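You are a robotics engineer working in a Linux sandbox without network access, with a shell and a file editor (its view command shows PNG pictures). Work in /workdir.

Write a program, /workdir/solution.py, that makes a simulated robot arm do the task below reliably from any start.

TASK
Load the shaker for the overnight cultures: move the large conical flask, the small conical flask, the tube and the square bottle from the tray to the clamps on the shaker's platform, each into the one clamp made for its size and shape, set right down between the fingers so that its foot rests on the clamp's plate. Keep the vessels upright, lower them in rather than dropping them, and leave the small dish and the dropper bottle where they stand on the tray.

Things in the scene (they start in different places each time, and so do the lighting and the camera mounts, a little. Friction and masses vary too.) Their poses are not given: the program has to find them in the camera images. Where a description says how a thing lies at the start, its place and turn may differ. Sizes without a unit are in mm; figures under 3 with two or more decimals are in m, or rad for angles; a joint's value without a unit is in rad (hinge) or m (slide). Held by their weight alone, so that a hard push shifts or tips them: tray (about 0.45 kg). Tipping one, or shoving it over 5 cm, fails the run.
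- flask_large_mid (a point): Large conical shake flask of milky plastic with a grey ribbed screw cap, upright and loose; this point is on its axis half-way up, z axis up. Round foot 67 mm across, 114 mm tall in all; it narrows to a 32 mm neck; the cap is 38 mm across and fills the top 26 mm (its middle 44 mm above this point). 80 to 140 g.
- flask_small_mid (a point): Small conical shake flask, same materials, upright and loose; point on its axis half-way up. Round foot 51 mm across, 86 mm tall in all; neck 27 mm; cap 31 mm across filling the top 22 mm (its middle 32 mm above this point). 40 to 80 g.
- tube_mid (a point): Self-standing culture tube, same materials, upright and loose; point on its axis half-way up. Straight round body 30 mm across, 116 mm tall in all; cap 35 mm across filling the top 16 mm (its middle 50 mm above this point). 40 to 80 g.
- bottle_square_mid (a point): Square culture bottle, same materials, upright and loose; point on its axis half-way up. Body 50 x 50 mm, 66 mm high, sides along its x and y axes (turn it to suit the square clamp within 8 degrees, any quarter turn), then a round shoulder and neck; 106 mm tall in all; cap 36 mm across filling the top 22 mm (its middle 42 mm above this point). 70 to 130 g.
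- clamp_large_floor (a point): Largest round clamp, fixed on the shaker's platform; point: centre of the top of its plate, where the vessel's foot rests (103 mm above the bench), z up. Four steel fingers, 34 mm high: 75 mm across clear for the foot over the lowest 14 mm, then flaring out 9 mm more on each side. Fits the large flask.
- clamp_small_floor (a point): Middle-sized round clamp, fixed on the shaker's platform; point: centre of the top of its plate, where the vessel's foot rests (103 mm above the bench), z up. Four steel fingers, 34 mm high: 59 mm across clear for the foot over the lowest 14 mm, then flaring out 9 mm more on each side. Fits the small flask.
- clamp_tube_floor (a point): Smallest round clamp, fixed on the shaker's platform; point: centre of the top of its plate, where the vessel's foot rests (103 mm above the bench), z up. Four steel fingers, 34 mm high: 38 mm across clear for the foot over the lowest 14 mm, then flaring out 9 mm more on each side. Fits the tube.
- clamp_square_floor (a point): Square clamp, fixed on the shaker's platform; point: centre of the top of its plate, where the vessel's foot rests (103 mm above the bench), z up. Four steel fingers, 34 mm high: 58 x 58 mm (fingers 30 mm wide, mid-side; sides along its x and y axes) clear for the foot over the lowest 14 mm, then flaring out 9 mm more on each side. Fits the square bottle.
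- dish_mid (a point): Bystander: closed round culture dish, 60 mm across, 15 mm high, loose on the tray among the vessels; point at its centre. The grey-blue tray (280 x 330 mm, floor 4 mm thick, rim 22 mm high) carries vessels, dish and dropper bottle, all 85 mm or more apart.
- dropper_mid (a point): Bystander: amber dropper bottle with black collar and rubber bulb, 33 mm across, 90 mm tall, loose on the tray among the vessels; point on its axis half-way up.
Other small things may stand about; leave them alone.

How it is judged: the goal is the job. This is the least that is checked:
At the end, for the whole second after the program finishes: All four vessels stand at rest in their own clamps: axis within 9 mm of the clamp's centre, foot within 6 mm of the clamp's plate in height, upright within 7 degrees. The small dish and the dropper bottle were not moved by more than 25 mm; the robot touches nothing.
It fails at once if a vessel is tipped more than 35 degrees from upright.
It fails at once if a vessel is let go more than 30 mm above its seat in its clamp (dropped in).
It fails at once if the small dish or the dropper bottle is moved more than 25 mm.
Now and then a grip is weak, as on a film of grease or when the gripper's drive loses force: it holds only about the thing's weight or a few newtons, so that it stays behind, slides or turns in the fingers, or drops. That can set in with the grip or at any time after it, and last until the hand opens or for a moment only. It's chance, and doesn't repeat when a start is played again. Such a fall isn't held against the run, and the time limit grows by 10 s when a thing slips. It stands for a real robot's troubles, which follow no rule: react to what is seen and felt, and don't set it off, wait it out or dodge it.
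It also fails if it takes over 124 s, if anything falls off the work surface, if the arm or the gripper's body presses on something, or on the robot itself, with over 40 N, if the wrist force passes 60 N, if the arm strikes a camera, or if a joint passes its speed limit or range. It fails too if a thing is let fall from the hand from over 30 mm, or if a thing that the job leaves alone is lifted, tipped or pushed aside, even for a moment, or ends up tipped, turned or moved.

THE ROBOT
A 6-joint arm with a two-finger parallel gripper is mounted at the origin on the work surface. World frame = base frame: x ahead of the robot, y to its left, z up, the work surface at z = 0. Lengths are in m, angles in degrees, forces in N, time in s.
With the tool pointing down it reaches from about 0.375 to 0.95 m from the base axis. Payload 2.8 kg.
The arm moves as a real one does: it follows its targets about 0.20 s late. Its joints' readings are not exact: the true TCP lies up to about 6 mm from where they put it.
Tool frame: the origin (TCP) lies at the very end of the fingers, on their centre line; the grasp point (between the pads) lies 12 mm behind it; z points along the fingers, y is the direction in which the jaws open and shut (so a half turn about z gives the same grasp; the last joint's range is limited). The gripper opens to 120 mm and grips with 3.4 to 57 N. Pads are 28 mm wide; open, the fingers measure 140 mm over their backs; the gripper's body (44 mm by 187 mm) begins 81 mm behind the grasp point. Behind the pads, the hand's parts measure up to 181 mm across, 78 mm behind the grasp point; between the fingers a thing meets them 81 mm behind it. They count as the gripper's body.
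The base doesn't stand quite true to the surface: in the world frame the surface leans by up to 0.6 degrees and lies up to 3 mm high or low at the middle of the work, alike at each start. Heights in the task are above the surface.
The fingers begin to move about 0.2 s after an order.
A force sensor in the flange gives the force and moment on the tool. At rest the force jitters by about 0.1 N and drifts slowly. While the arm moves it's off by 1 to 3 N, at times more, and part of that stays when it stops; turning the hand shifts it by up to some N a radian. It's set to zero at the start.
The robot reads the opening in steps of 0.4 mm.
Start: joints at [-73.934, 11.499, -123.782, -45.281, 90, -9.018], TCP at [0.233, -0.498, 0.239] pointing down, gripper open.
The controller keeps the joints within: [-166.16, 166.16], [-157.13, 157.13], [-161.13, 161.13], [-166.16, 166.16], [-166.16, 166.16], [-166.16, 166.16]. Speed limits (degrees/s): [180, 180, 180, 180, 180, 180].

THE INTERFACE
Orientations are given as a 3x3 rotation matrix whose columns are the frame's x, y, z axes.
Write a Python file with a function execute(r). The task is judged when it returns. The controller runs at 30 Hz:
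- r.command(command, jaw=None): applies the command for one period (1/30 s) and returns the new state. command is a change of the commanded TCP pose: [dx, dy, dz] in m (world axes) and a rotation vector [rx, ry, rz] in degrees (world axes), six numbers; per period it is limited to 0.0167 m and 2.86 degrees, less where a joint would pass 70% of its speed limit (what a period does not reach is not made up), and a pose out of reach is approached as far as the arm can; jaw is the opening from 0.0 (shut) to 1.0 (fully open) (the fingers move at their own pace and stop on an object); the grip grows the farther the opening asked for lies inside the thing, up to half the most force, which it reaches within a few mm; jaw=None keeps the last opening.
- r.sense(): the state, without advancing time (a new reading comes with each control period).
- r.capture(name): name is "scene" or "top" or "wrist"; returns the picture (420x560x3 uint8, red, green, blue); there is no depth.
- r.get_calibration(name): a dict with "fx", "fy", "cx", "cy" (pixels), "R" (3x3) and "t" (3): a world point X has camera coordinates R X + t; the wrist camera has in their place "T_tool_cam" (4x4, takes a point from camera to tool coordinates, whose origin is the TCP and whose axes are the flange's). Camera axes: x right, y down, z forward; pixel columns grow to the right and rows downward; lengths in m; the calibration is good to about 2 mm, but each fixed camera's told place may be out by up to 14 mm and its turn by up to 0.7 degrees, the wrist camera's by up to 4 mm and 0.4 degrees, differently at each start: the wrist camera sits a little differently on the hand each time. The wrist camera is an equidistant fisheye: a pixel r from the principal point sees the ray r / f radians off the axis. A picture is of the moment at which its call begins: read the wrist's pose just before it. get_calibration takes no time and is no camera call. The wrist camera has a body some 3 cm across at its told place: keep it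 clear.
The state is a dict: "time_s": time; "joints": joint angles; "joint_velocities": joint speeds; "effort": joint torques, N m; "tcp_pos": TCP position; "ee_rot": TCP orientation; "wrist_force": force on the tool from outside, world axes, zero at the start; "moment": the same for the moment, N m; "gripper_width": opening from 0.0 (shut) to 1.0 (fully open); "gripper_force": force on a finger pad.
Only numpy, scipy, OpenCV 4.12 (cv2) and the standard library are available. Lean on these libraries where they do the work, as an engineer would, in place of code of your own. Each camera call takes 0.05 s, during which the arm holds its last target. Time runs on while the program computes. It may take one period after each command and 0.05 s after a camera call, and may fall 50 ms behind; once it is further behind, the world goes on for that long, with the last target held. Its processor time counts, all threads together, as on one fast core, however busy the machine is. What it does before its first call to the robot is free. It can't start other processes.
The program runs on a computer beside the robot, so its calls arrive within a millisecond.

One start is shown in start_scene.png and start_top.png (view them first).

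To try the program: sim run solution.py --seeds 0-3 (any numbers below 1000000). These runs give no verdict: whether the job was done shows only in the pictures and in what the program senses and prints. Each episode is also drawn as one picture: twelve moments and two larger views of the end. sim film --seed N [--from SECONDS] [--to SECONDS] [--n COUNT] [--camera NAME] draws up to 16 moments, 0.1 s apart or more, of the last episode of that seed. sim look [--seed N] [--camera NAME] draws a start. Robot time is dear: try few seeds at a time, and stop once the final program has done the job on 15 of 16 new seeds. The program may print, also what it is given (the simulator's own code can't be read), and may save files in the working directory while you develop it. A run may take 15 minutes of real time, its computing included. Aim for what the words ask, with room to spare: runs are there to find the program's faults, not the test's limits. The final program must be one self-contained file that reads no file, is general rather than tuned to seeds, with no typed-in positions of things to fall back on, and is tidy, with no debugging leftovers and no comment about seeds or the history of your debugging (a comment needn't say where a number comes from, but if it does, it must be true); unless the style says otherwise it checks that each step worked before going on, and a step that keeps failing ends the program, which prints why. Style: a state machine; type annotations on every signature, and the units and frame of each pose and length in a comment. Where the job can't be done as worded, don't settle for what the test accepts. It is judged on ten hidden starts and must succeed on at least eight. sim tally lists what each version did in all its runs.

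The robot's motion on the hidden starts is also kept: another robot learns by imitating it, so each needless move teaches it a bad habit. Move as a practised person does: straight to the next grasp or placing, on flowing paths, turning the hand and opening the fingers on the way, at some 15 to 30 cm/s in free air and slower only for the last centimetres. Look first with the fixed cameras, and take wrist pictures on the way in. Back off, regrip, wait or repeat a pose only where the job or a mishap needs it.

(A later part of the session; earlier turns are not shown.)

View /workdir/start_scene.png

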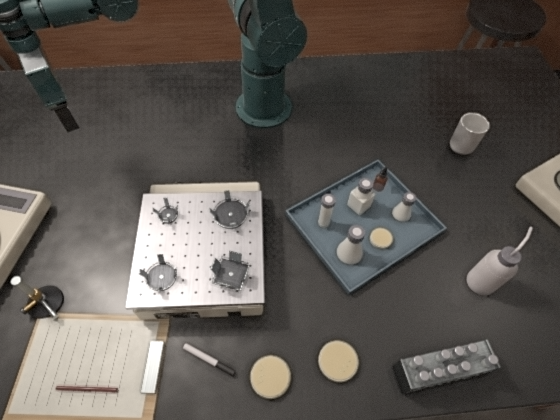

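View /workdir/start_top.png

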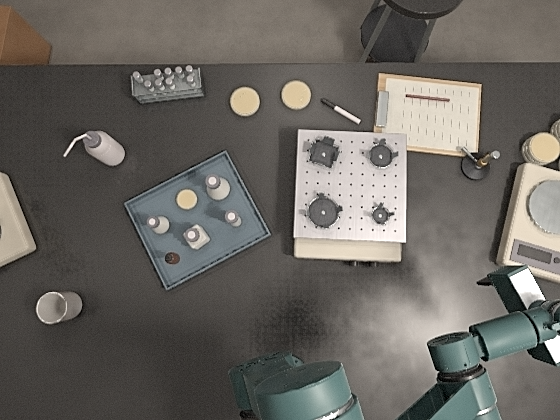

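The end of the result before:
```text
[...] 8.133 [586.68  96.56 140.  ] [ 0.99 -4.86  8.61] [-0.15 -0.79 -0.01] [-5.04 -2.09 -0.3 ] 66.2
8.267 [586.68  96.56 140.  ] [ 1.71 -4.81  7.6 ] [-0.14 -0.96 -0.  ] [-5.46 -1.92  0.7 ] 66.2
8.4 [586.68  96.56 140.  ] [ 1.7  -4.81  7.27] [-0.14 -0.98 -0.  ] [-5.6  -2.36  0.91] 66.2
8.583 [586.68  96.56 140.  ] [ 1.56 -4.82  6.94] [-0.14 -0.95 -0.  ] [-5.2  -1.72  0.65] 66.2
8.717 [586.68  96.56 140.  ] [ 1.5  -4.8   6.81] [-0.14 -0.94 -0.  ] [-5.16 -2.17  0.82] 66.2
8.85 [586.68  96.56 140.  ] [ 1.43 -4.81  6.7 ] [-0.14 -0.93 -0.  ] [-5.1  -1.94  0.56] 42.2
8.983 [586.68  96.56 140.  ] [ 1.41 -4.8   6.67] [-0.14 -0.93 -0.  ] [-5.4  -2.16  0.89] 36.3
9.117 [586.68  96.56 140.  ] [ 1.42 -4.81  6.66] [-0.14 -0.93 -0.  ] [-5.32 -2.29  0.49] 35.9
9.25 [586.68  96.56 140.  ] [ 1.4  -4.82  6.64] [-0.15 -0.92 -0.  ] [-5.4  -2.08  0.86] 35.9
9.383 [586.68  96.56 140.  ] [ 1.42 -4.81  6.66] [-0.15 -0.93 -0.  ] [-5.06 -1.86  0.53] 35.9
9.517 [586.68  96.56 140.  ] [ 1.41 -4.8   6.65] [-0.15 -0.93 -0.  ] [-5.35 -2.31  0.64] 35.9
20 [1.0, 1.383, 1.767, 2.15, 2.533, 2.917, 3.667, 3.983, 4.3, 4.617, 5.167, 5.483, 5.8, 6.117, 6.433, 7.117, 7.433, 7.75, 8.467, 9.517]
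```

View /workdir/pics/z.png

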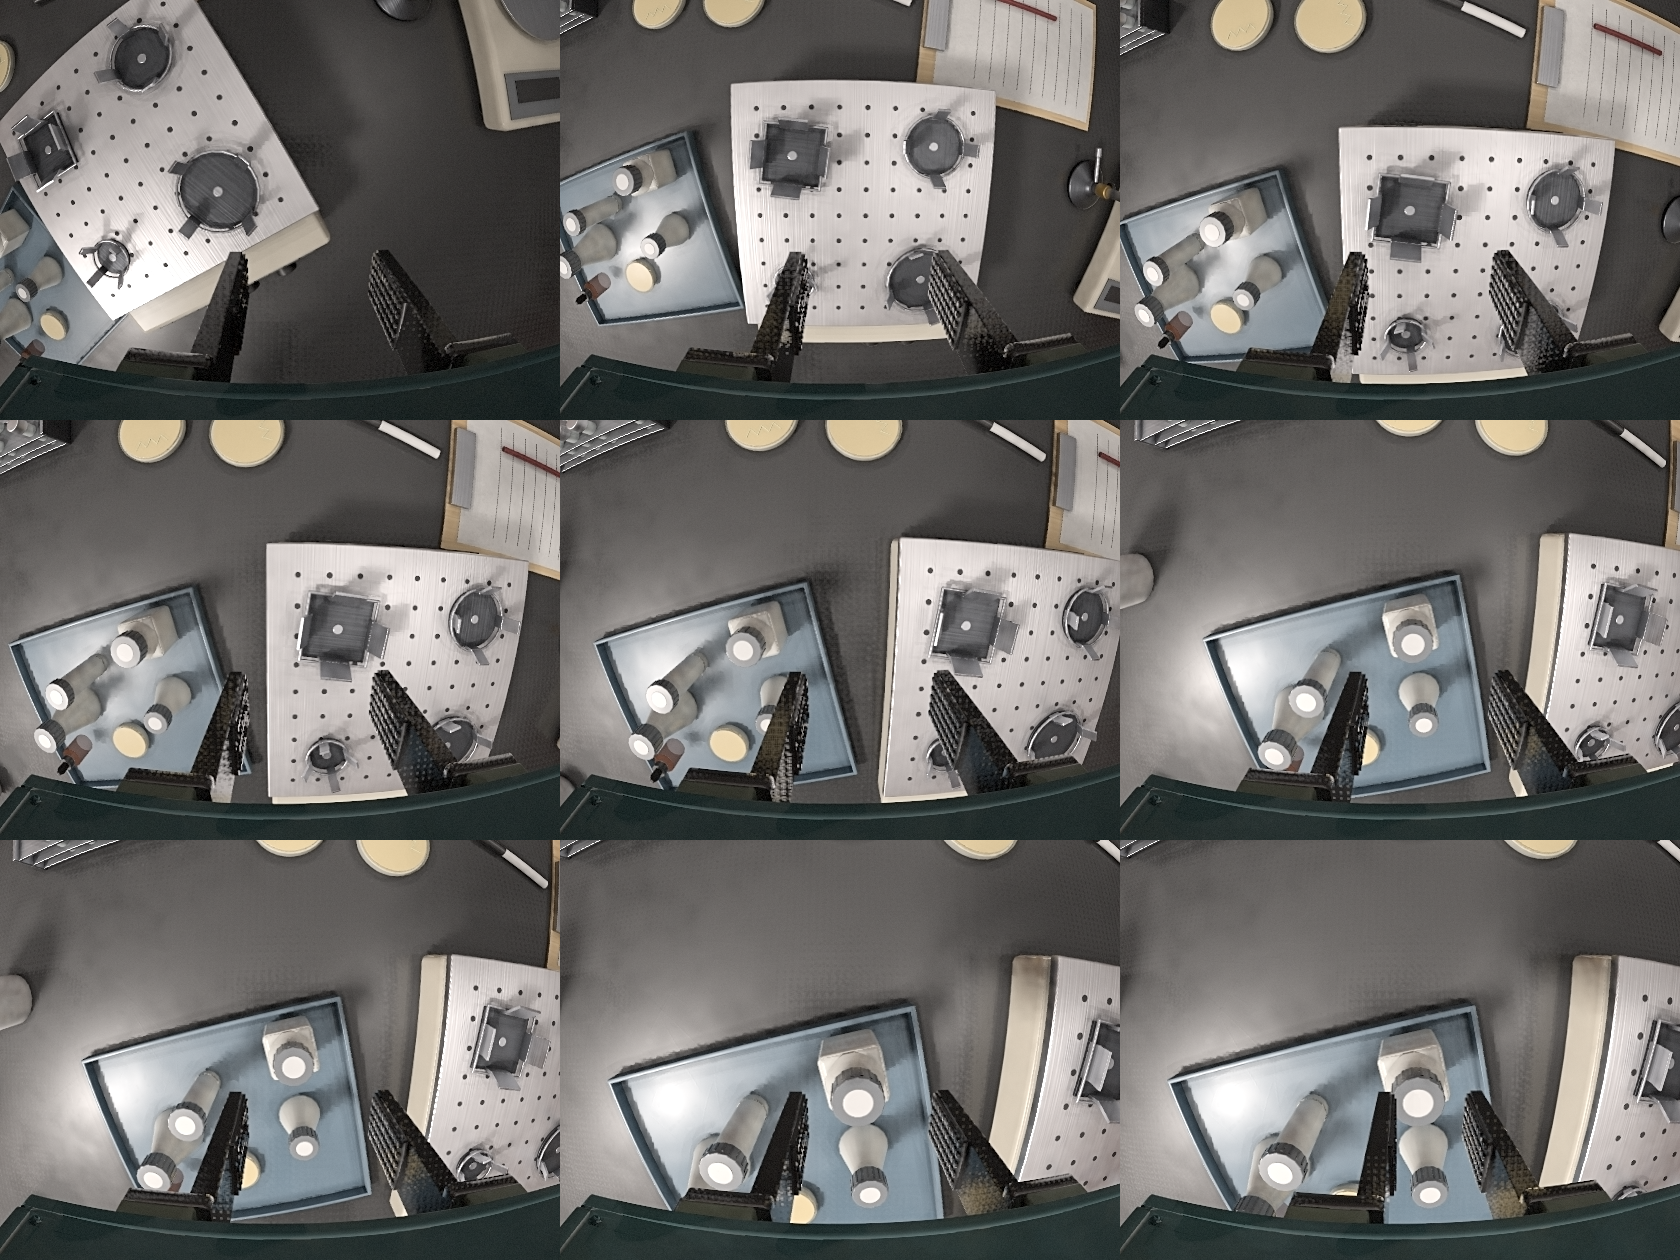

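```bash
cd /workdir; cat > t3.py <<'E'
import pickle,cv2,numpy as np
np.set_printoptions(precision=2,suppress=True,linewidth=200)
log,pics,c=pickle.load(open('data/p1.pkl','rb'))
D=[pickle.load(open(f'data/start{s}.pkl','rb')) for s in range(24)]
print(np.ptp([d['state']['tcp_pos'] for d in D],axis=0)*1e3)
def rect(k,ctr,half,res):
    s,im=pics[k];T=c['T_tool_cam'];R=s['ee_rot']@T[:3,:3];o=s['tcp_pos']+s['ee_rot']@T[:3,3]
    a=np.arange(-half,half+1e-9,res);X,Y=np.meshgrid(a,a);P=(np.stack([X,Y,0*X],-1)+ctr-o)@R
    r=np.hypot(P[...,0],P[...,1]);f=np.arctan2(r,P[...,2])/r*c['fx']
    return cv2.remap(im,(P[...,0]*f+c['cx']).astype('f4'),(P[...,1]*f+c['cy']).astype('f4'),cv2.INTER_CUBIC)
a=np.arange(-20,21);rr=np.hypot(*np.meshgrid(a,a));tp=np.clip(9.5-rr,0,1).astype('f4')
for k in range(2,18):
    out=[]
    for ctr in ([.606,-.12,.103],[.61,-.275,.103]):
        g=rect(k,ctr,.035,.0005).mean(2).astype('f4');m=cv2.matchTemplate(g,tp,cv2.TM_CCOEFF_NORMED);_,v,_,l=cv2.minMaxLoc(m)
        out+=[*(np.array(ctr[:2])*1e3+(np.array(l)+20-70)*.5),v]
    print(k,pics[k][0]['tcp_pos']*1e3,np.array(out))
t=[rect(10,[.606,-.12,.103],.07,.00035),rect(10,[.61,-.275,.103],.07,.00035),rect(3,[.45,-.27,.103],.07,.00035),rect(10,[.46,-.115,.103],.07,.00035),
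rect(18,[.586,.096,.07],.07,.00035),rect(13,[.586,.096,.07],.07,.00035),rect(18,[.51,.09,.09],.07,.00035),rect(18,[.54,.18,.12],.07,.00035)]
w=np.vstack([np.hstack([D[i*4+j]['wrist'][230:400,100:501] for j in range(4)]) for i in range(2)])
cv2.imwrite('pics/z.png',np.vstack([np.hstack(t[:4]),np.hstack(t[4:]),w])[...,::-1])
E
python3 t3.py
```

View /workdir/pics/z.png

```text
[0.03 0.04 0.05]
2 [ 334.29 -402.52  257.65] [ 618.   -138.5     1.    603.5  -268.5     0.87]
3 [ 403.22 -330.08  266.29] [ 594.   -115.5     0.89  603.5  -269.5     0.9 ]
4 [ 473.03 -263.08  283.4 ] [ 594.   -117.5     0.92  604.   -270.5     0.93]
5 [ 527.12 -210.18  293.07] [ 594.5  -118.      0.93  605.   -271.      0.95]
6 [ 557.09 -184.75  296.57] [ 594.5  -118.5     0.91  605.5  -271.5     0.95]
7 [ 558.97 -181.09  293.89] [ 594.5  -118.5     0.93  605.5  -271.5     0.96]
8 [ 577.97 -159.44  279.77] [ 595.   -119.      0.91  606.   -271.      0.94]
9 [ 600.05 -133.06  262.35] [ 595.   -119.      0.91  606.5  -271.      0.95]
10 [ 607.32 -124.69  256.86] [ 595.5  -119.      0.92  606.5  -271.      0.95]
11 [ 609.04 -120.31  257.45] [ 595.5  -119.5     0.94  606.5  -271.      0.94]
12 [604.37 -78.56 249.16] [ 595.5  -119.5     0.95  606.5  -270.5     0.94]
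13 [598.42 -11.73 240.76] [ 596.   -119.      0.95  607.   -271.      0.8 ]
14 [593.47  53.49 236.99] [ 596.   -119.      0.95  598.5  -261.5     0.48]
15 [588.23  91.4  226.85] [ 596.5  -119.      0.92  585.   -300.      0.  ]
16 [588.98  91.77 222.39] [ 596.5  -119.      0.95  585.   -300.      0.  ]
17 [588.66  91.78 186.38] [ 596.   -120.5     0.61  585.   -300.      0.  ]
```

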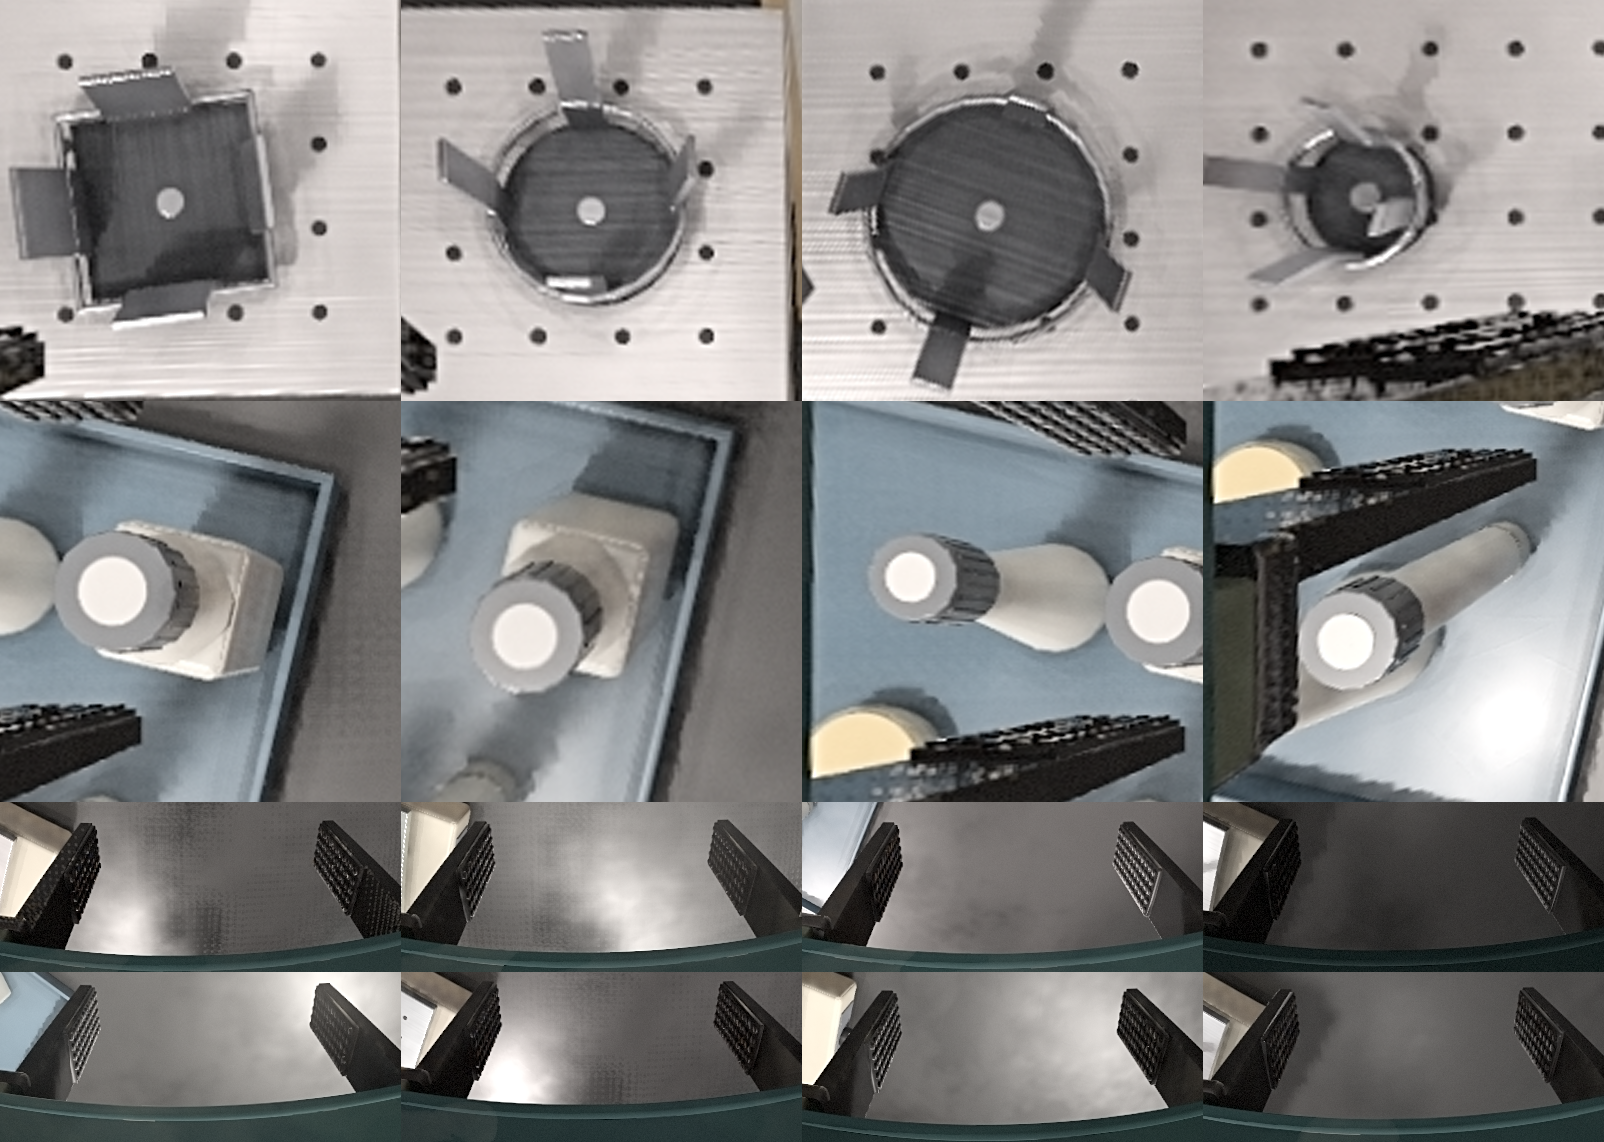

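```bash
cd /workdir; cat > part1.py <<'E'
"""Load the shaker: move four vessels from the tray into their clamps.

The fixed cameras tell which thing is which and roughly where it is. Wrist pictures taken on the
way in place the cap (by its white disc) and the clamp (by its centre screw). The held cap and the
clamp are measured with the same camera, so the error of its mount largely cancels.

Units and frames: lengths in m, angles in rad, forces in N, times in s, all in the world (base)
frame, unless a comment says otherwise. "Yaw" is a turn about world z.
"""
from __future__ import annotations

import itertools
from dataclasses import dataclass, field
from enum import Enum, auto
from typing import Any, Callable, Optional

import cv2
import numpy as np
from scipy import ndimage
from scipy.optimize import linear_sum_assignment

cv2.setNumThreads(1)
Array = np.ndarray


# ---------------------------------------------------------------- the things

@dataclass(frozen=True)
class Kind:
    """A vessel and its clamp. Lengths in m; heights are above the vessel's foot."""
    name: str
    height: float
    cap_radius: float
    cap_height: float
    body: tuple[tuple[float, float], ...]  # (height, half width) from the foot upwards
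    plate: float                           # half width of the clamp's dark plate
    square: bool = False

    @property
    def radius(self) -> float:
        """Farthest reach of the body from its axis, m."""
        return self.body[0][1] * (np.sqrt(2) if self.square else 1.0)

    @property
    def disc(self) -> float:
        """Radius of the white disc on the cap, m."""
        return 0.6 * self.cap_radius


KINDS = (
    Kind("large flask", 0.114, 0.019, 0.026, ((0, 0.0335), (0.010, 0.0335), (0.078, 0.016)), 0.0405),
    Kind("small flask", 0.086, 0.0155, 0.022, ((0, 0.0255), (0.008, 0.0255), (0.058, 0.0135)), 0.0325),
    Kind("tube", 0.116, 0.0175, 0.016, ((0, 0.015), (0.100, 0.015)), 0.022),
    Kind("square bottle", 0.106, 0.018, 0.022, ((0, 0.025), (0.066, 0.025)), 0.032, square=True),
)
TRAY_FLOOR = 0.004     # m above the bench
TRAY_RIM = 0.022       # m above the bench
SEAT = 0.103           # m above the bench: top of a clamp's plate
CLAMP_HEIGHT = 0.034   # m above the plate
SCREW_RADIUS = 0.005   # m: the bright screw at the centre of each plate
QUARTER = np.pi / 2    # rad
YAWS = np.radians(np.arange(-45.0, 45.0))  # rad: the turns tried for a square thing


class Failure(Exception):
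    """A step has failed for good; the message says why."""


def turn(yaw: float) -> Array:
    """Rotation matrix for a yaw in rad."""
    c, s = np.cos(yaw), np.sin(yaw)
    return np.array([[c, -s, 0], [s, c, 0], [0, 0, 1.0]])


def wrap_quarter(angle: float) -> float:
    """The smallest angle (rad) that differs from the given one by whole quarter turns."""
    return (angle + QUARTER / 2) % QUARTER - QUARTER / 2


def at_height(point: Array, z: float) -> Array:
    """The point (m, world) with its height replaced by z (m)."""
    return np.array([point[0], point[1], z])


def apart(a: Array, b: Array) -> float:
    """Horizontal distance (m) between two points (m, world)."""
    return float(np.hypot(a[0] - b[0], a[1] - b[1]))


# ---------------------------------------------------------------- pictures

@dataclass
class View:
    """A picture and the pose of the camera that took it."""
    image: Array
    lens: dict[str, Any]  # fx, fy, cx, cy in pixels
    axes: Array           # columns: the camera's axes in the world
    origin: Array         # m, world
    fisheye: bool = False

    def project(self, points: Array) -> Array:
        """Pixels (..., 2) of points (..., 3) in m, world."""
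        local = ((points - self.origin) @ self.axes).astype(np.float32)
        x, y, z = local[..., 0], local[..., 1], local[..., 2]
        if self.fisheye:
            off_axis = np.maximum(np.hypot(x, y), 1e-9)
            scale = np.arctan2(off_axis, z) / off_axis
        else:
            scale = 1 / z
        return np.stack([x * scale * self.lens["fx"] + self.lens["cx"],
                         y * scale * self.lens["fy"] + self.lens["cy"]], -1).astype(np.float32)

    def sample(self, points: Array) -> Array:
        """Colours (rows, columns, 3) seen at points (rows, columns, 3) in m, world."""
        return cv2.remap(self.image, self.project(points), None, cv2.INTER_LINEAR).astype(np.float32)

    def slide(self, point: Array, z: float) -> Array:
        """The point at height z (m) on the line of sight through a point (m, world)."""
        ray = point - self.origin
        return self.origin + ray * (z - self.origin[2]) / ray[2]


@dataclass
class Patch:
    """A level square grid: columns run along world x, rows along world y."""
    centre: Array  # m, world
    half: float    # m, half the side
    step: float    # m per cell

    def offsets(self) -> Array:
        """Each cell's offset from the centre (rows, columns, 3), m, world axes."""
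        n = round(self.half / self.step)
        line = np.arange(-n, n + 1) * self.step
        grid = np.zeros((len(line), len(line), 3))
        grid[..., 0], grid[..., 1] = line, line[:, None]
        return grid

    def seen(self, view: View) -> Array:
        """The view's picture, rectified onto the grid."""
        return view.sample(self.centre + self.offsets())

    def point(self, column: float, row: float) -> Array:
        """Where a cell lies, m, world."""
        n = round(self.half / self.step)
        return self.centre + self.step * np.array([column - n, row - n, 0])


def grey(colours: Array) -> Array:
    """Brightness of an RGB picture."""
    return cv2.cvtColor(colours, cv2.COLOR_RGB2GRAY)


def correlate(picture: Array, template: Array) -> Array:
    """Normalised correlation with the template centred on each cell of the picture."""
    score = cv2.matchTemplate(picture, template.astype(np.float32), cv2.TM_CCOEFF_NORMED)
    return np.pad(score, len(template) // 2)


def peaks(score: Array, count: int, spacing: int) -> list[tuple[int, int]]:
    """The (column, row) of the highest peaks that lie at least `spacing` cells apart."""
    score, found = score.copy(), []
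    for _ in range(count):
        found.append(cv2.minMaxLoc(score)[3])
        cv2.circle(score, found[-1], spacing, -1.0, -1)
    return found


def disc_score(picture: Array, radius: float) -> Array:
    """How much each cell looks like the centre of a bright disc (radius in cells) in a darker ring."""
    offsets = Patch(np.zeros(3), 1.35 * radius, 1.0).offsets()
    template = np.clip(radius + 0.5 - np.linalg.norm(offsets, axis=-1), 0, 1)
    variance = cv2.blur(picture ** 2, template.shape) - cv2.blur(picture, template.shape) ** 2
    return correlate(picture, template) * (variance > 9)


def find_disc(view: View, guess: Array, radius: float, reach: float) -> Optional[Array]:
    """Centre (m, world) of a level bright disc of this radius (m) within `reach` (m) of the guess.

    Its distance from the camera comes from its apparent size. None if no clean disc is seen.
    """
    patch = Patch(guess, reach + 1.35 * radius, radius / 7)
    _, best, _, cell = cv2.minMaxLoc(disc_score(grey(patch.seen(view)), 7))
    if best < 0.6:
        return None
    centre = patch.point(*cell)
    angles = np.linspace(0, 2 * np.pi, 48, endpoint=False)
    spokes = np.stack([np.cos(angles), np.sin(angles), 0 * angles], -1)
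    radii = np.linspace(0.55, 1.45, 61) * radius
    profiles = grey(view.sample(centre + spokes[:, None] * radii[:, None]))
    fall = ndimage.gaussian_filter1d(profiles, 4, axis=1, order=1, mode="nearest")
    rim = spokes[:, :2] * radii[fall.argmin(1), None]
    good = np.ones(len(rim), bool)
    for tolerance in (0.2, 0.12, 0.08):  # shares of the radius
        terms = np.c_[2 * rim[good], np.ones(good.sum())]
        fit = np.linalg.lstsq(terms, (rim[good] ** 2).sum(1), rcond=None)[0]
        size = np.sqrt(fit[2] + fit[:2] @ fit[:2])
        good = np.abs(np.linalg.norm(rim - fit[:2], axis=1) - size) < tolerance * radius
        if good.mean() < 0.75:
            return None
    return view.origin + (centre + at_height(fit, 0) - view.origin) * radius / size


def square_score(view: View, base: Array, edges: tuple[tuple[float, float, float], ...]) -> Array:
    """For each of YAWS, the contrast across the level edges of a square thing standing at `base`.

    base is in m, world; an edge is (distance from the axis, half length, height above base) in m.
    """
    angles = (YAWS[:, None] + QUARTER * np.arange(4)).ravel()
    out = np.stack([np.cos(angles), np.sin(angles), 0 * angles], -1)[:, None, None]
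    along = np.stack([-np.sin(angles), np.cos(angles), 0 * angles], -1)[:, None, None]
    across = np.linspace(-0.004, 0.004, 9)[:, None, None]  # m
    score = np.zeros(len(YAWS))
    for distance, half_length, height in edges:
        points = (base + [0, 0, height] + out * (distance + across)
                  + along * np.linspace(-half_length, half_length, 10)[:, None])
        colours = view.sample(points.reshape(len(angles), -1, 3)).reshape(points.shape).mean(2)
        contrast = np.linalg.norm(np.diff(colours, axis=1), axis=-1).max(1)
        score += contrast.reshape(len(YAWS), 4).sum(1)
    return ndimage.gaussian_filter1d(score, 1.5, mode="wrap")


BOTTLE_EDGES = ((0.025, 0.019, 0.065), (0.025, 0.019, 0.001))  # m: the shoulder's and the foot's edges
CLAMP_EDGES = ((0.032, 0.029, 0.0), (0.034, 0.029, 0.012))     # m: the plate's edges, the wire round it


# ---------------------------------------------------------------- survey with the fixed cameras

WORK_CENTRE = np.array([0.6, 0.0, 0.0])  # m, world: middle of the area searched, ahead of the robot
WORK_HALF = 0.66                         # m: half its side


def blueness(view: View, colours: Array) -> Array:
    """Excess of blue over red as a share of their sum, taking the picture's median colour as grey."""
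    cast = np.median(view.image[::8, ::8].reshape(-1, 3), axis=0)
    red, blue = colours[..., 0] / cast[0], colours[..., 2] / cast[2]
    return (blue - red) / (blue + red + 0.2)


def find_tray(view: View) -> Array:
    """Corners (4, 3) of the tray's rim, m, world."""
    patch = Patch(at_height(WORK_CENTRE, TRAY_RIM), WORK_HALF, 0.003)
    colours = cv2.blur(patch.seen(view), (3, 3))
    blue = (blueness(view, colours) > 0.06) & (colours[..., 2] > 1.04 * colours[..., 1])
    blue = cv2.morphologyEx(blue.astype(np.uint8), cv2.MORPH_OPEN, np.ones((3, 3)))
    outlines = cv2.findContours(blue, cv2.RETR_EXTERNAL, cv2.CHAIN_APPROX_SIMPLE)[0]
    for outline in sorted(outlines, key=cv2.contourArea, reverse=True):
        box = cv2.minAreaRect(outline)
        if np.allclose(np.sort(box[1]) * patch.step, (0.28, 0.33), atol=0.04):
            return np.array([patch.point(*corner) for corner in cv2.boxPoints(box)])
    raise Failure("the tray is not to be seen")


def clamp_template(kind: Kind, yaw: float, step: float) -> Array:
    """A clamp from above, at `step` m per cell: bright screw, dark plate, bright platform."""
    offsets = Patch(np.zeros(3), 0.051, step).offsets() @ turn(yaw)
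    radial = np.linalg.norm(offsets, axis=-1)
    outward = np.abs(offsets).max(-1) if kind.square else radial
    return (np.clip((outward - kind.plate) / step, 0, 1)
            + np.clip((SCREW_RADIUS - radial) / step + 0.5, 0, 1))


def find_plates(view: View) -> Array:
    """Centres (4, 3) of the four clamps in any order, m, world."""
    patch = Patch(at_height(WORK_CENTRE, SEAT), WORK_HALF, 0.003)
    picture = grey(patch.seen(view))
    score = np.max([correlate(picture, clamp_template(kind, 0.0, patch.step))
                    for kind in KINDS if not kind.square], axis=0)
    spots = [(patch.point(column, row), score[row, column]) for column, row in peaks(score, 10, 25)]
    groups = [group for group in itertools.combinations(spots, 4)  # those that fit on one platform
              if all(0.11 < apart(a[0], b[0]) < 0.28 for a, b in itertools.combinations(group, 2))]
    if not groups:
        raise Failure("the four clamps are not to be seen")
    return np.array([point for point, _ in max(groups, key=lambda group: sum(s for _, s in group))])


def plate_fit(view: View, plates: Array) -> Array:
    """How well each plate (rows; m, world) matches each kind's clamp (columns)."""
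    step = 0.002  # m
    pictures = [grey(Patch(plate, 0.06, step).seen(view)) for plate in plates]
    fit = np.zeros((len(plates), len(KINDS)))
    for column, kind in enumerate(KINDS):
        for yaw in YAWS[::10] if kind.square else [0.0]:
            template = clamp_template(kind, yaw, step)
            fit[:, column] = np.maximum(fit[:, column], [correlate(p, template).max() for p in pictures])
    return fit


def find_clamps(top: View, scene: View) -> dict[Kind, Array]:
    """Centre of the plate of each kind's clamp as the top camera places it, m, world."""
    plates, others = find_plates(top), find_plates(scene)
    gaps = np.linalg.norm(plates[:, None] - others, axis=-1)
    rows, columns = linear_sum_assignment(gaps)
    if gaps[rows, columns].max() > 0.07:
        raise Failure("the fixed cameras disagree on where the clamps are")
    fit = plate_fit(top, plates) + plate_fit(scene, others[columns])
    return {KINDS[k]: plates[p] for p, k in zip(*linear_sum_assignment(fit, maximize=True))}


def silhouette(view: View, kind: Kind, foot: Array, yaw: float) -> Array:
    """Mask of the pixels covered by a vessel with its foot at this point (m, world) and yaw (rad)."""
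    angles = yaw + np.pi / 4 + np.linspace(0, 2 * np.pi, 16, endpoint=False)
    circle = np.stack([np.cos(angles), np.sin(angles), 0 * angles], -1)
    section = circle[::4] * np.sqrt(2) if kind.square else circle
    body = [section * half + [0, 0, z] for z, half in kind.body]
    cap = [circle * kind.cap_radius + [0, 0, z] for z in (kind.body[-1][0], kind.height)]
    mask = np.zeros(view.image.shape[:2], np.uint8)
    for part in (body, cap):
        hull = cv2.convexHull(view.project(foot + np.vstack(part)))
        cv2.fillConvexPoly(mask, np.rint(hull * 16).astype(np.int32), 1, shift=4)
    return mask


def vessel_evidence(view: View, tray: Array) -> Array:
    """Per pixel: up to 1 for a vessel's colours, -1 for the tray's blue, 0 for anything else."""
    blue = blueness(view, view.image.astype(np.float32))
    inside = np.zeros(blue.shape, np.uint8)
    cv2.fillConvexPoly(inside, np.rint(view.project(tray)).astype(np.int32), 1)
    return (np.clip((0.05 - blue) / 0.05, -1, 1) * inside * (blue > -0.12)).astype(np.float32)


def find_vessels(top: View, scene: View) -> tuple[dict[Kind, Array], Array]:
    """The top of each vessel's cap as the top camera places it (m, world); the bottle's yaw scores."""
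    tray = find_tray(top)
    shift = tray.mean(0) - find_tray(scene).mean(0)  # m: brings the scene camera into agreement
    views = (top, View(scene.image, scene.lens, scene.axes, scene.origin + shift))
    evidence = [vessel_evidence(view, tray) for view in views]

    patch = Patch(at_height(tray.mean(0), 0.11), 0.24, 0.0015)
    score = disc_score(grey(patch.seen(top)), 0.0105 / patch.step)
    inside = np.zeros(score.shape, np.uint8)
    cv2.fillConvexPoly(inside, np.rint((tray - patch.point(0, 0))[:, :2] / patch.step).astype(np.int32), 1)
    cells = [cell for cell in peaks(score * inside, 7, 20) if score[cell[::-1]] > 0.45]
    if len(cells) < len(KINDS):
        raise Failure("fewer than four caps are to be seen on the tray")

    fit = np.zeros((len(cells), len(KINDS)))
    caps = np.zeros((*fit.shape, 3))
    for (row, cell), (column, kind) in itertools.product(enumerate(cells), enumerate(KINDS)):
        cap = caps[row, column] = top.slide(patch.point(*cell), TRAY_FLOOR + kind.height)
        covered = max(sum(cv2.mean(seen, mask)[0] * np.sqrt(cv2.countNonZero(mask))
                          for view, seen in zip(views, evidence)
                          for mask in [silhouette(view, kind, at_height(cap, TRAY_FLOOR), yaw)])
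                      for yaw in (YAWS[::15] if kind.square else [0.0]))
        second = disc_score(grey(Patch(cap, 0.024, patch.step).seen(views[1])), kind.disc / patch.step)
        fit[row, column] = covered / 30 + score[cell[::-1]] + second.max()
    found = {KINDS[k]: caps[c, k] for c, k in zip(*linear_sum_assignment(fit, maximize=True))}
    foot = next(at_height(cap, TRAY_FLOOR) for kind, cap in found.items() if kind.square)
    return found, sum(square_score(view, foot, BOTTLE_EDGES) for view in views)
E
cat > t4.py <<'E'
import pickle,time,sys
import part1 as S
from part1 import *
np.set_printoptions(precision=2,suppress=True,linewidth=200)
M=[]
def lsa(f,maximize=False):
    if maximize:
        v=sorted(f[list(p),range(4)].sum() for p in itertools.permutations(range(len(f)),4)); M.append(round(v[-1]-v[-2],2))
    return linear_sum_assignment(f,maximize=maximize)
S.linear_sum_assignment=lsa
T=[]
for s in range(int(sys.argv[1]),int(sys.argv[2])):
    d=pickle.load(open(f'data/start{s}.pkl','rb'));M.clear()
    V=[View(d[n],c,c['R'].T,-c['R'].T@c['t']) for n in('top','scene') for c in [d[n+'_cal']]]
    t=time.process_time()
    try: cl=find_clamps(*V);t1=time.process_time();ve,ys=find_vessels(*V)
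    except Failure as e: print(s,e);continue
    cy=square_score(V[0],cl[KINDS[3]],CLAMP_EDGES)
    print(s,np.array(M),round(t1-t,2),round(time.process_time()-t1,2),ys.argmax()-45,cy.argmax()-45)
    im=cv2.resize(d['top'],None,fx=1.3,fy=1.3)
    for k in KINDS:
        for p in (cl[k],ve[k]): cv2.putText(im,'LsTQ'[KINDS.index(k)],tuple((V[0].project(p)*1.3).astype(int)),0,.5,(255,0,0),2)
    for p,y,h in((at_height(ve[KINDS[3]],.07),ys,.025),(cl[KINDS[3]],cy,.032)):
        q=p+np.array([[1,1,0],[1,-1,0],[-1,-1,0],[-1,1,0]])*h@turn(YAWS[y.argmax()]).T
        cv2.polylines(im,[np.rint(V[0].project(q)*1.3).astype('i4')],True,(0,255,0))
    T.append(im[155:400,120:620])
while len(T)%4:T.append(T[0]*0)
cv2.imwrite('pics/z.png',np.vstack([np.hstack(T[i:i+4]) for i in range(0,len(T),4)])[...,::-1])
E
OMP_NUM_THREADS=1 python3 t4.py 0 24
```

View /workdir/pics/z.png

```text
0 the tray is not to be seen
1 the tray is not to be seen
2 the tray is not to be seen
3 the tray is not to be seen
4 the tray is not to be seen
5 the tray is not to be seen
6 the tray is not to be seen
7 [0.19 0.43] 0.07 0.09 11 -22
8 the tray is not to be seen
9 the tray is not to be seen
10 the tray is not to be seen
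11 the tray is not to be seen
12 [0.07 0.44] 0.08 0.08 -40 -22
13 the tray is not to be seen
14 the tray is not to be seen
15 the tray is not to be seen
16 [0.09 0.44] 0.08 0.09 -34 -17
17 [0.14 0.23] 0.08 0.08 -14 12
18 the tray is not to be seen
19 [0.04 0.17] 0.08 0.09 -17 6
20 [0.15 0.4 ] 0.07 0.08 4 10
21 the tray is not to be seen
22 [0.17 0.22] 0.07 0.08 21 9
23 the tray is not to be seen
```

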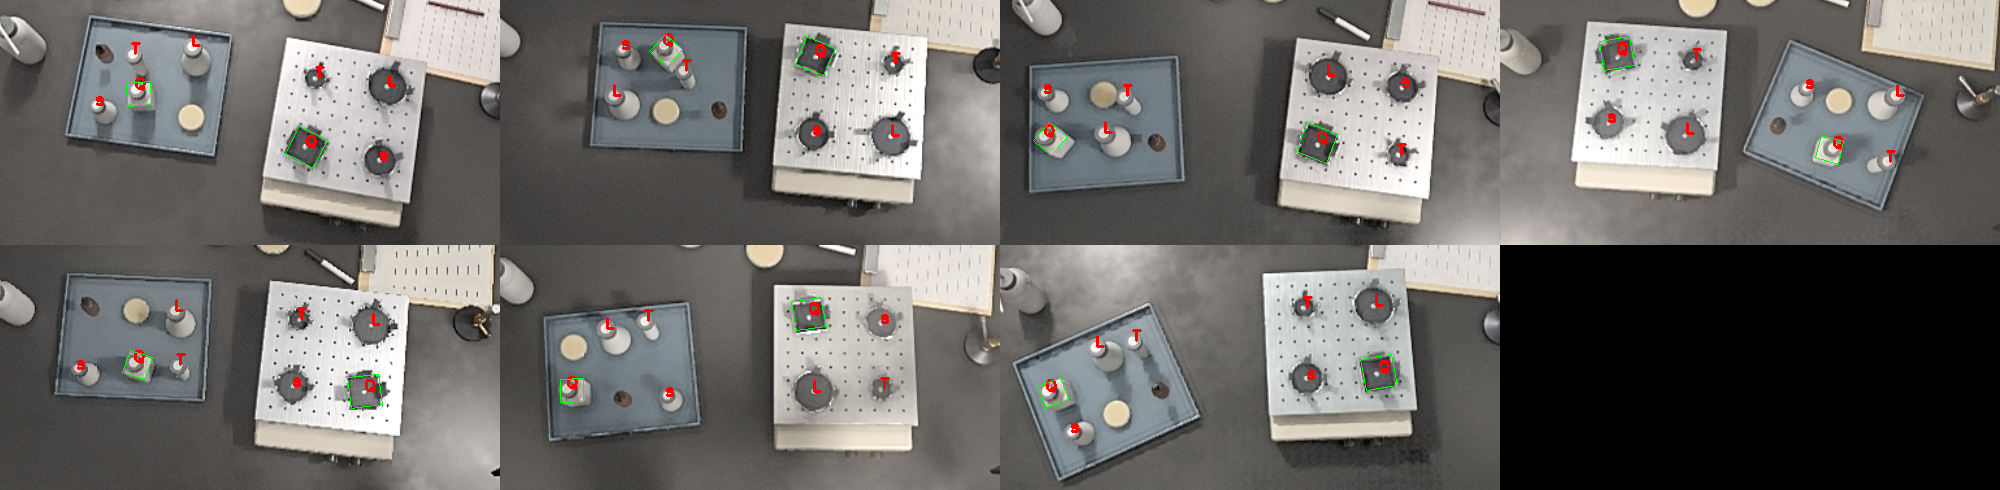

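```bash
cd /workdir; cat > t5.py <<'E'
import pickle
from part1 import *
T=[]
for s in (0,1,10,13):
    d=pickle.load(open(f'data/start{s}.pkl','rb'))
    V=[View(d[n],c,c['R'].T,-c['R'].T@c['t']) for n in('top','scene') for c in [d[n+'_cal']]]
    for v in V:
        c=cv2.blur(Patch(at_height(WORK_CENTRE, TRAY_RIM), WORK_HALF, 0.003).seen(v),(3,3)); b=blueness(v,c)
        print(np.median(v.image[::8, ::8].reshape(-1, 3), axis=0))
        g=np.clip(b*600+100,0,255);T.append(np.dstack([g,g,np.where((b>.06)&(c[...,2]>1.04*c[...,1]),255,g)]).astype('u1'))
cv2.imwrite('pics/z.png',np.vstack([np.hstack(T[i:i+4]) for i in range(0,len(T),4)]))
E
python3 t5.py
```

View /workdir/pics/z.png

```text
[106. 102.  99.]
[96. 88. 85.]
[106. 101.  95.]
[93. 87. 85.]
[113. 109. 103.]
[94. 85. 82.]
[110. 107. 103.]
[95.  86.5 85. ]
```

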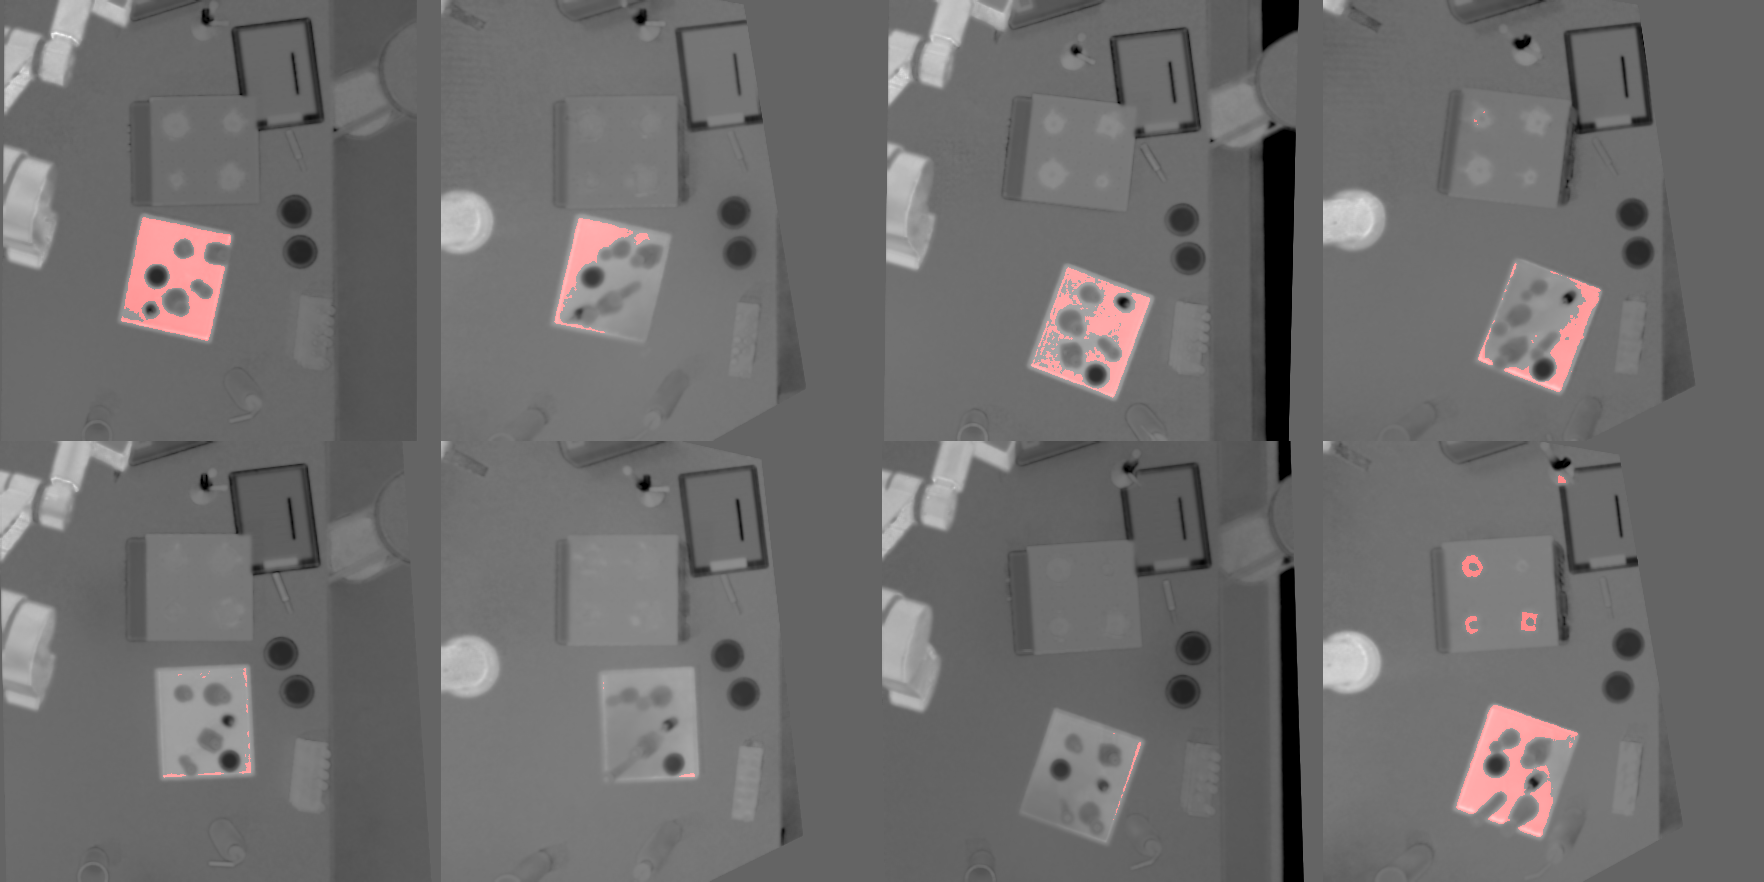

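```bash
cd /workdir; python3 - <<'E'
s=open('part1.py').read()
a=s.index('def blueness');b=s.index('def clamp_template')
s=s[:a]+'''def blueness(view: View, colours: Array) -> Array:
    """Excess of blue over red, taking the picture's median colour as grey; the tray has about 0.1."""
    cast = np.median(view.image[::8, ::8].reshape(-1, 3), axis=0)
    red, blue = colours[..., 0] / cast[0], colours[..., 2] / cast[2]
    return (blue - red) / (1.2 + 0.5 * (blue + red))


def find_tray(view: View) -> Array:
    """Corners (4, 3) of the tray's rim, m, world: the blue rectangle nearest to the tray's size."""
    patch = Patch(at_height(WORK_CENTRE, TRAY_RIM), WORK_HALF, 0.003)
    blue = blueness(view, cv2.blur(patch.seen(view), (3, 3)))
    boxes = []
    for level in (0.04, 0.055, 0.07, 0.085):
        mask = cv2.morphologyEx((blue > level).astype(np.uint8), cv2.MORPH_OPEN, np.ones((3, 3)))
        for outline in cv2.findContours(mask, cv2.RETR_EXTERNAL, cv2.CHAIN_APPROX_SIMPLE)[0]:
            box = cv2.minAreaRect(outline)
            misfit = np.abs(np.sort(box[1]) * patch.step - TRAY_SIZE).sum()
            if misfit < 0.05 and cv2.contourArea(cv2.convexHull(outline)) > 0.85 * np.prod(box[1]):
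                boxes.append((misfit, box))
    if not boxes:
        raise Failure("the tray is not to be seen")
    return np.array([patch.point(*corner) for corner in cv2.boxPoints(min(boxes)[1])])


'''+s[b:]
s=s.replace("TRAY_FLOOR = 0.004 ","TRAY_SIZE = (0.28, 0.33)  # m\nTRAY_FLOOR = 0.004 ")
s=s.replace('''for p in pictures])
    return fit
''','''for p in pictures])
        if kind.square:
            scores = np.array([square_score(view, plate, CLAMP_EDGES) for plate in plates])
            fit[:, column] += 0.5 * np.ptp(scores, axis=1) / scores.max(1)
    return fit
''')
open('part1.py','w').write(s)
E
OMP_NUM_THREADS=1 python3 t4.py 0 24
```

View /workdir/pics/z.png

```text
0 [0.34 0.22] 0.11 0.08 12 -9
1 [0.2  0.17] 0.1 0.08 -6 25
2 [0.25 0.24] 0.1 0.08 -10 -13
3 [0.41 0.3 ] 0.1 0.08 -11 17
4 [0.29 0.36] 0.1 0.08 42 -4
5 [0.33 0.14] 0.1 0.08 10 3
6 [0.12 0.27] 0.1 0.08 22 21
7 [0.4  0.26] 0.1 0.08 12 -22
8 [0.36 0.18] 0.1 0.08 8 -18
9 [0.29 0.18] 0.1 0.08 -27 18
10 [0.32 0.18] 0.1 0.08 34 -19
11 [0.33 0.27] 0.1 0.08 6 -13
12 [0.21 0.14] 0.1 0.08 -42 -22
13 [0.29 0.14] 0.1 0.08 5 6
14 [0.29 0.29] 0.1 0.08 -18 13
15 [0.19 0.33] 0.1 0.08 20 4
16 [0.19 0.21] 0.1 0.08 -34 -17
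17 [0.15 0.2 ] 0.1 0.08 -15 12
18 [0.08 0.26] 0.1 0.08 -9 11
19 [0.13 0.13] 0.1 0.08 -16 6
20 [0.28 0.26] 0.1 0.08 4 10
21 [0.06 0.27] 0.11 0.08 -12 17
22 [0.35 0.24] 0.1 0.08 20 9
23 [0.3  0.24] 0.1 0.08 -15 11
```

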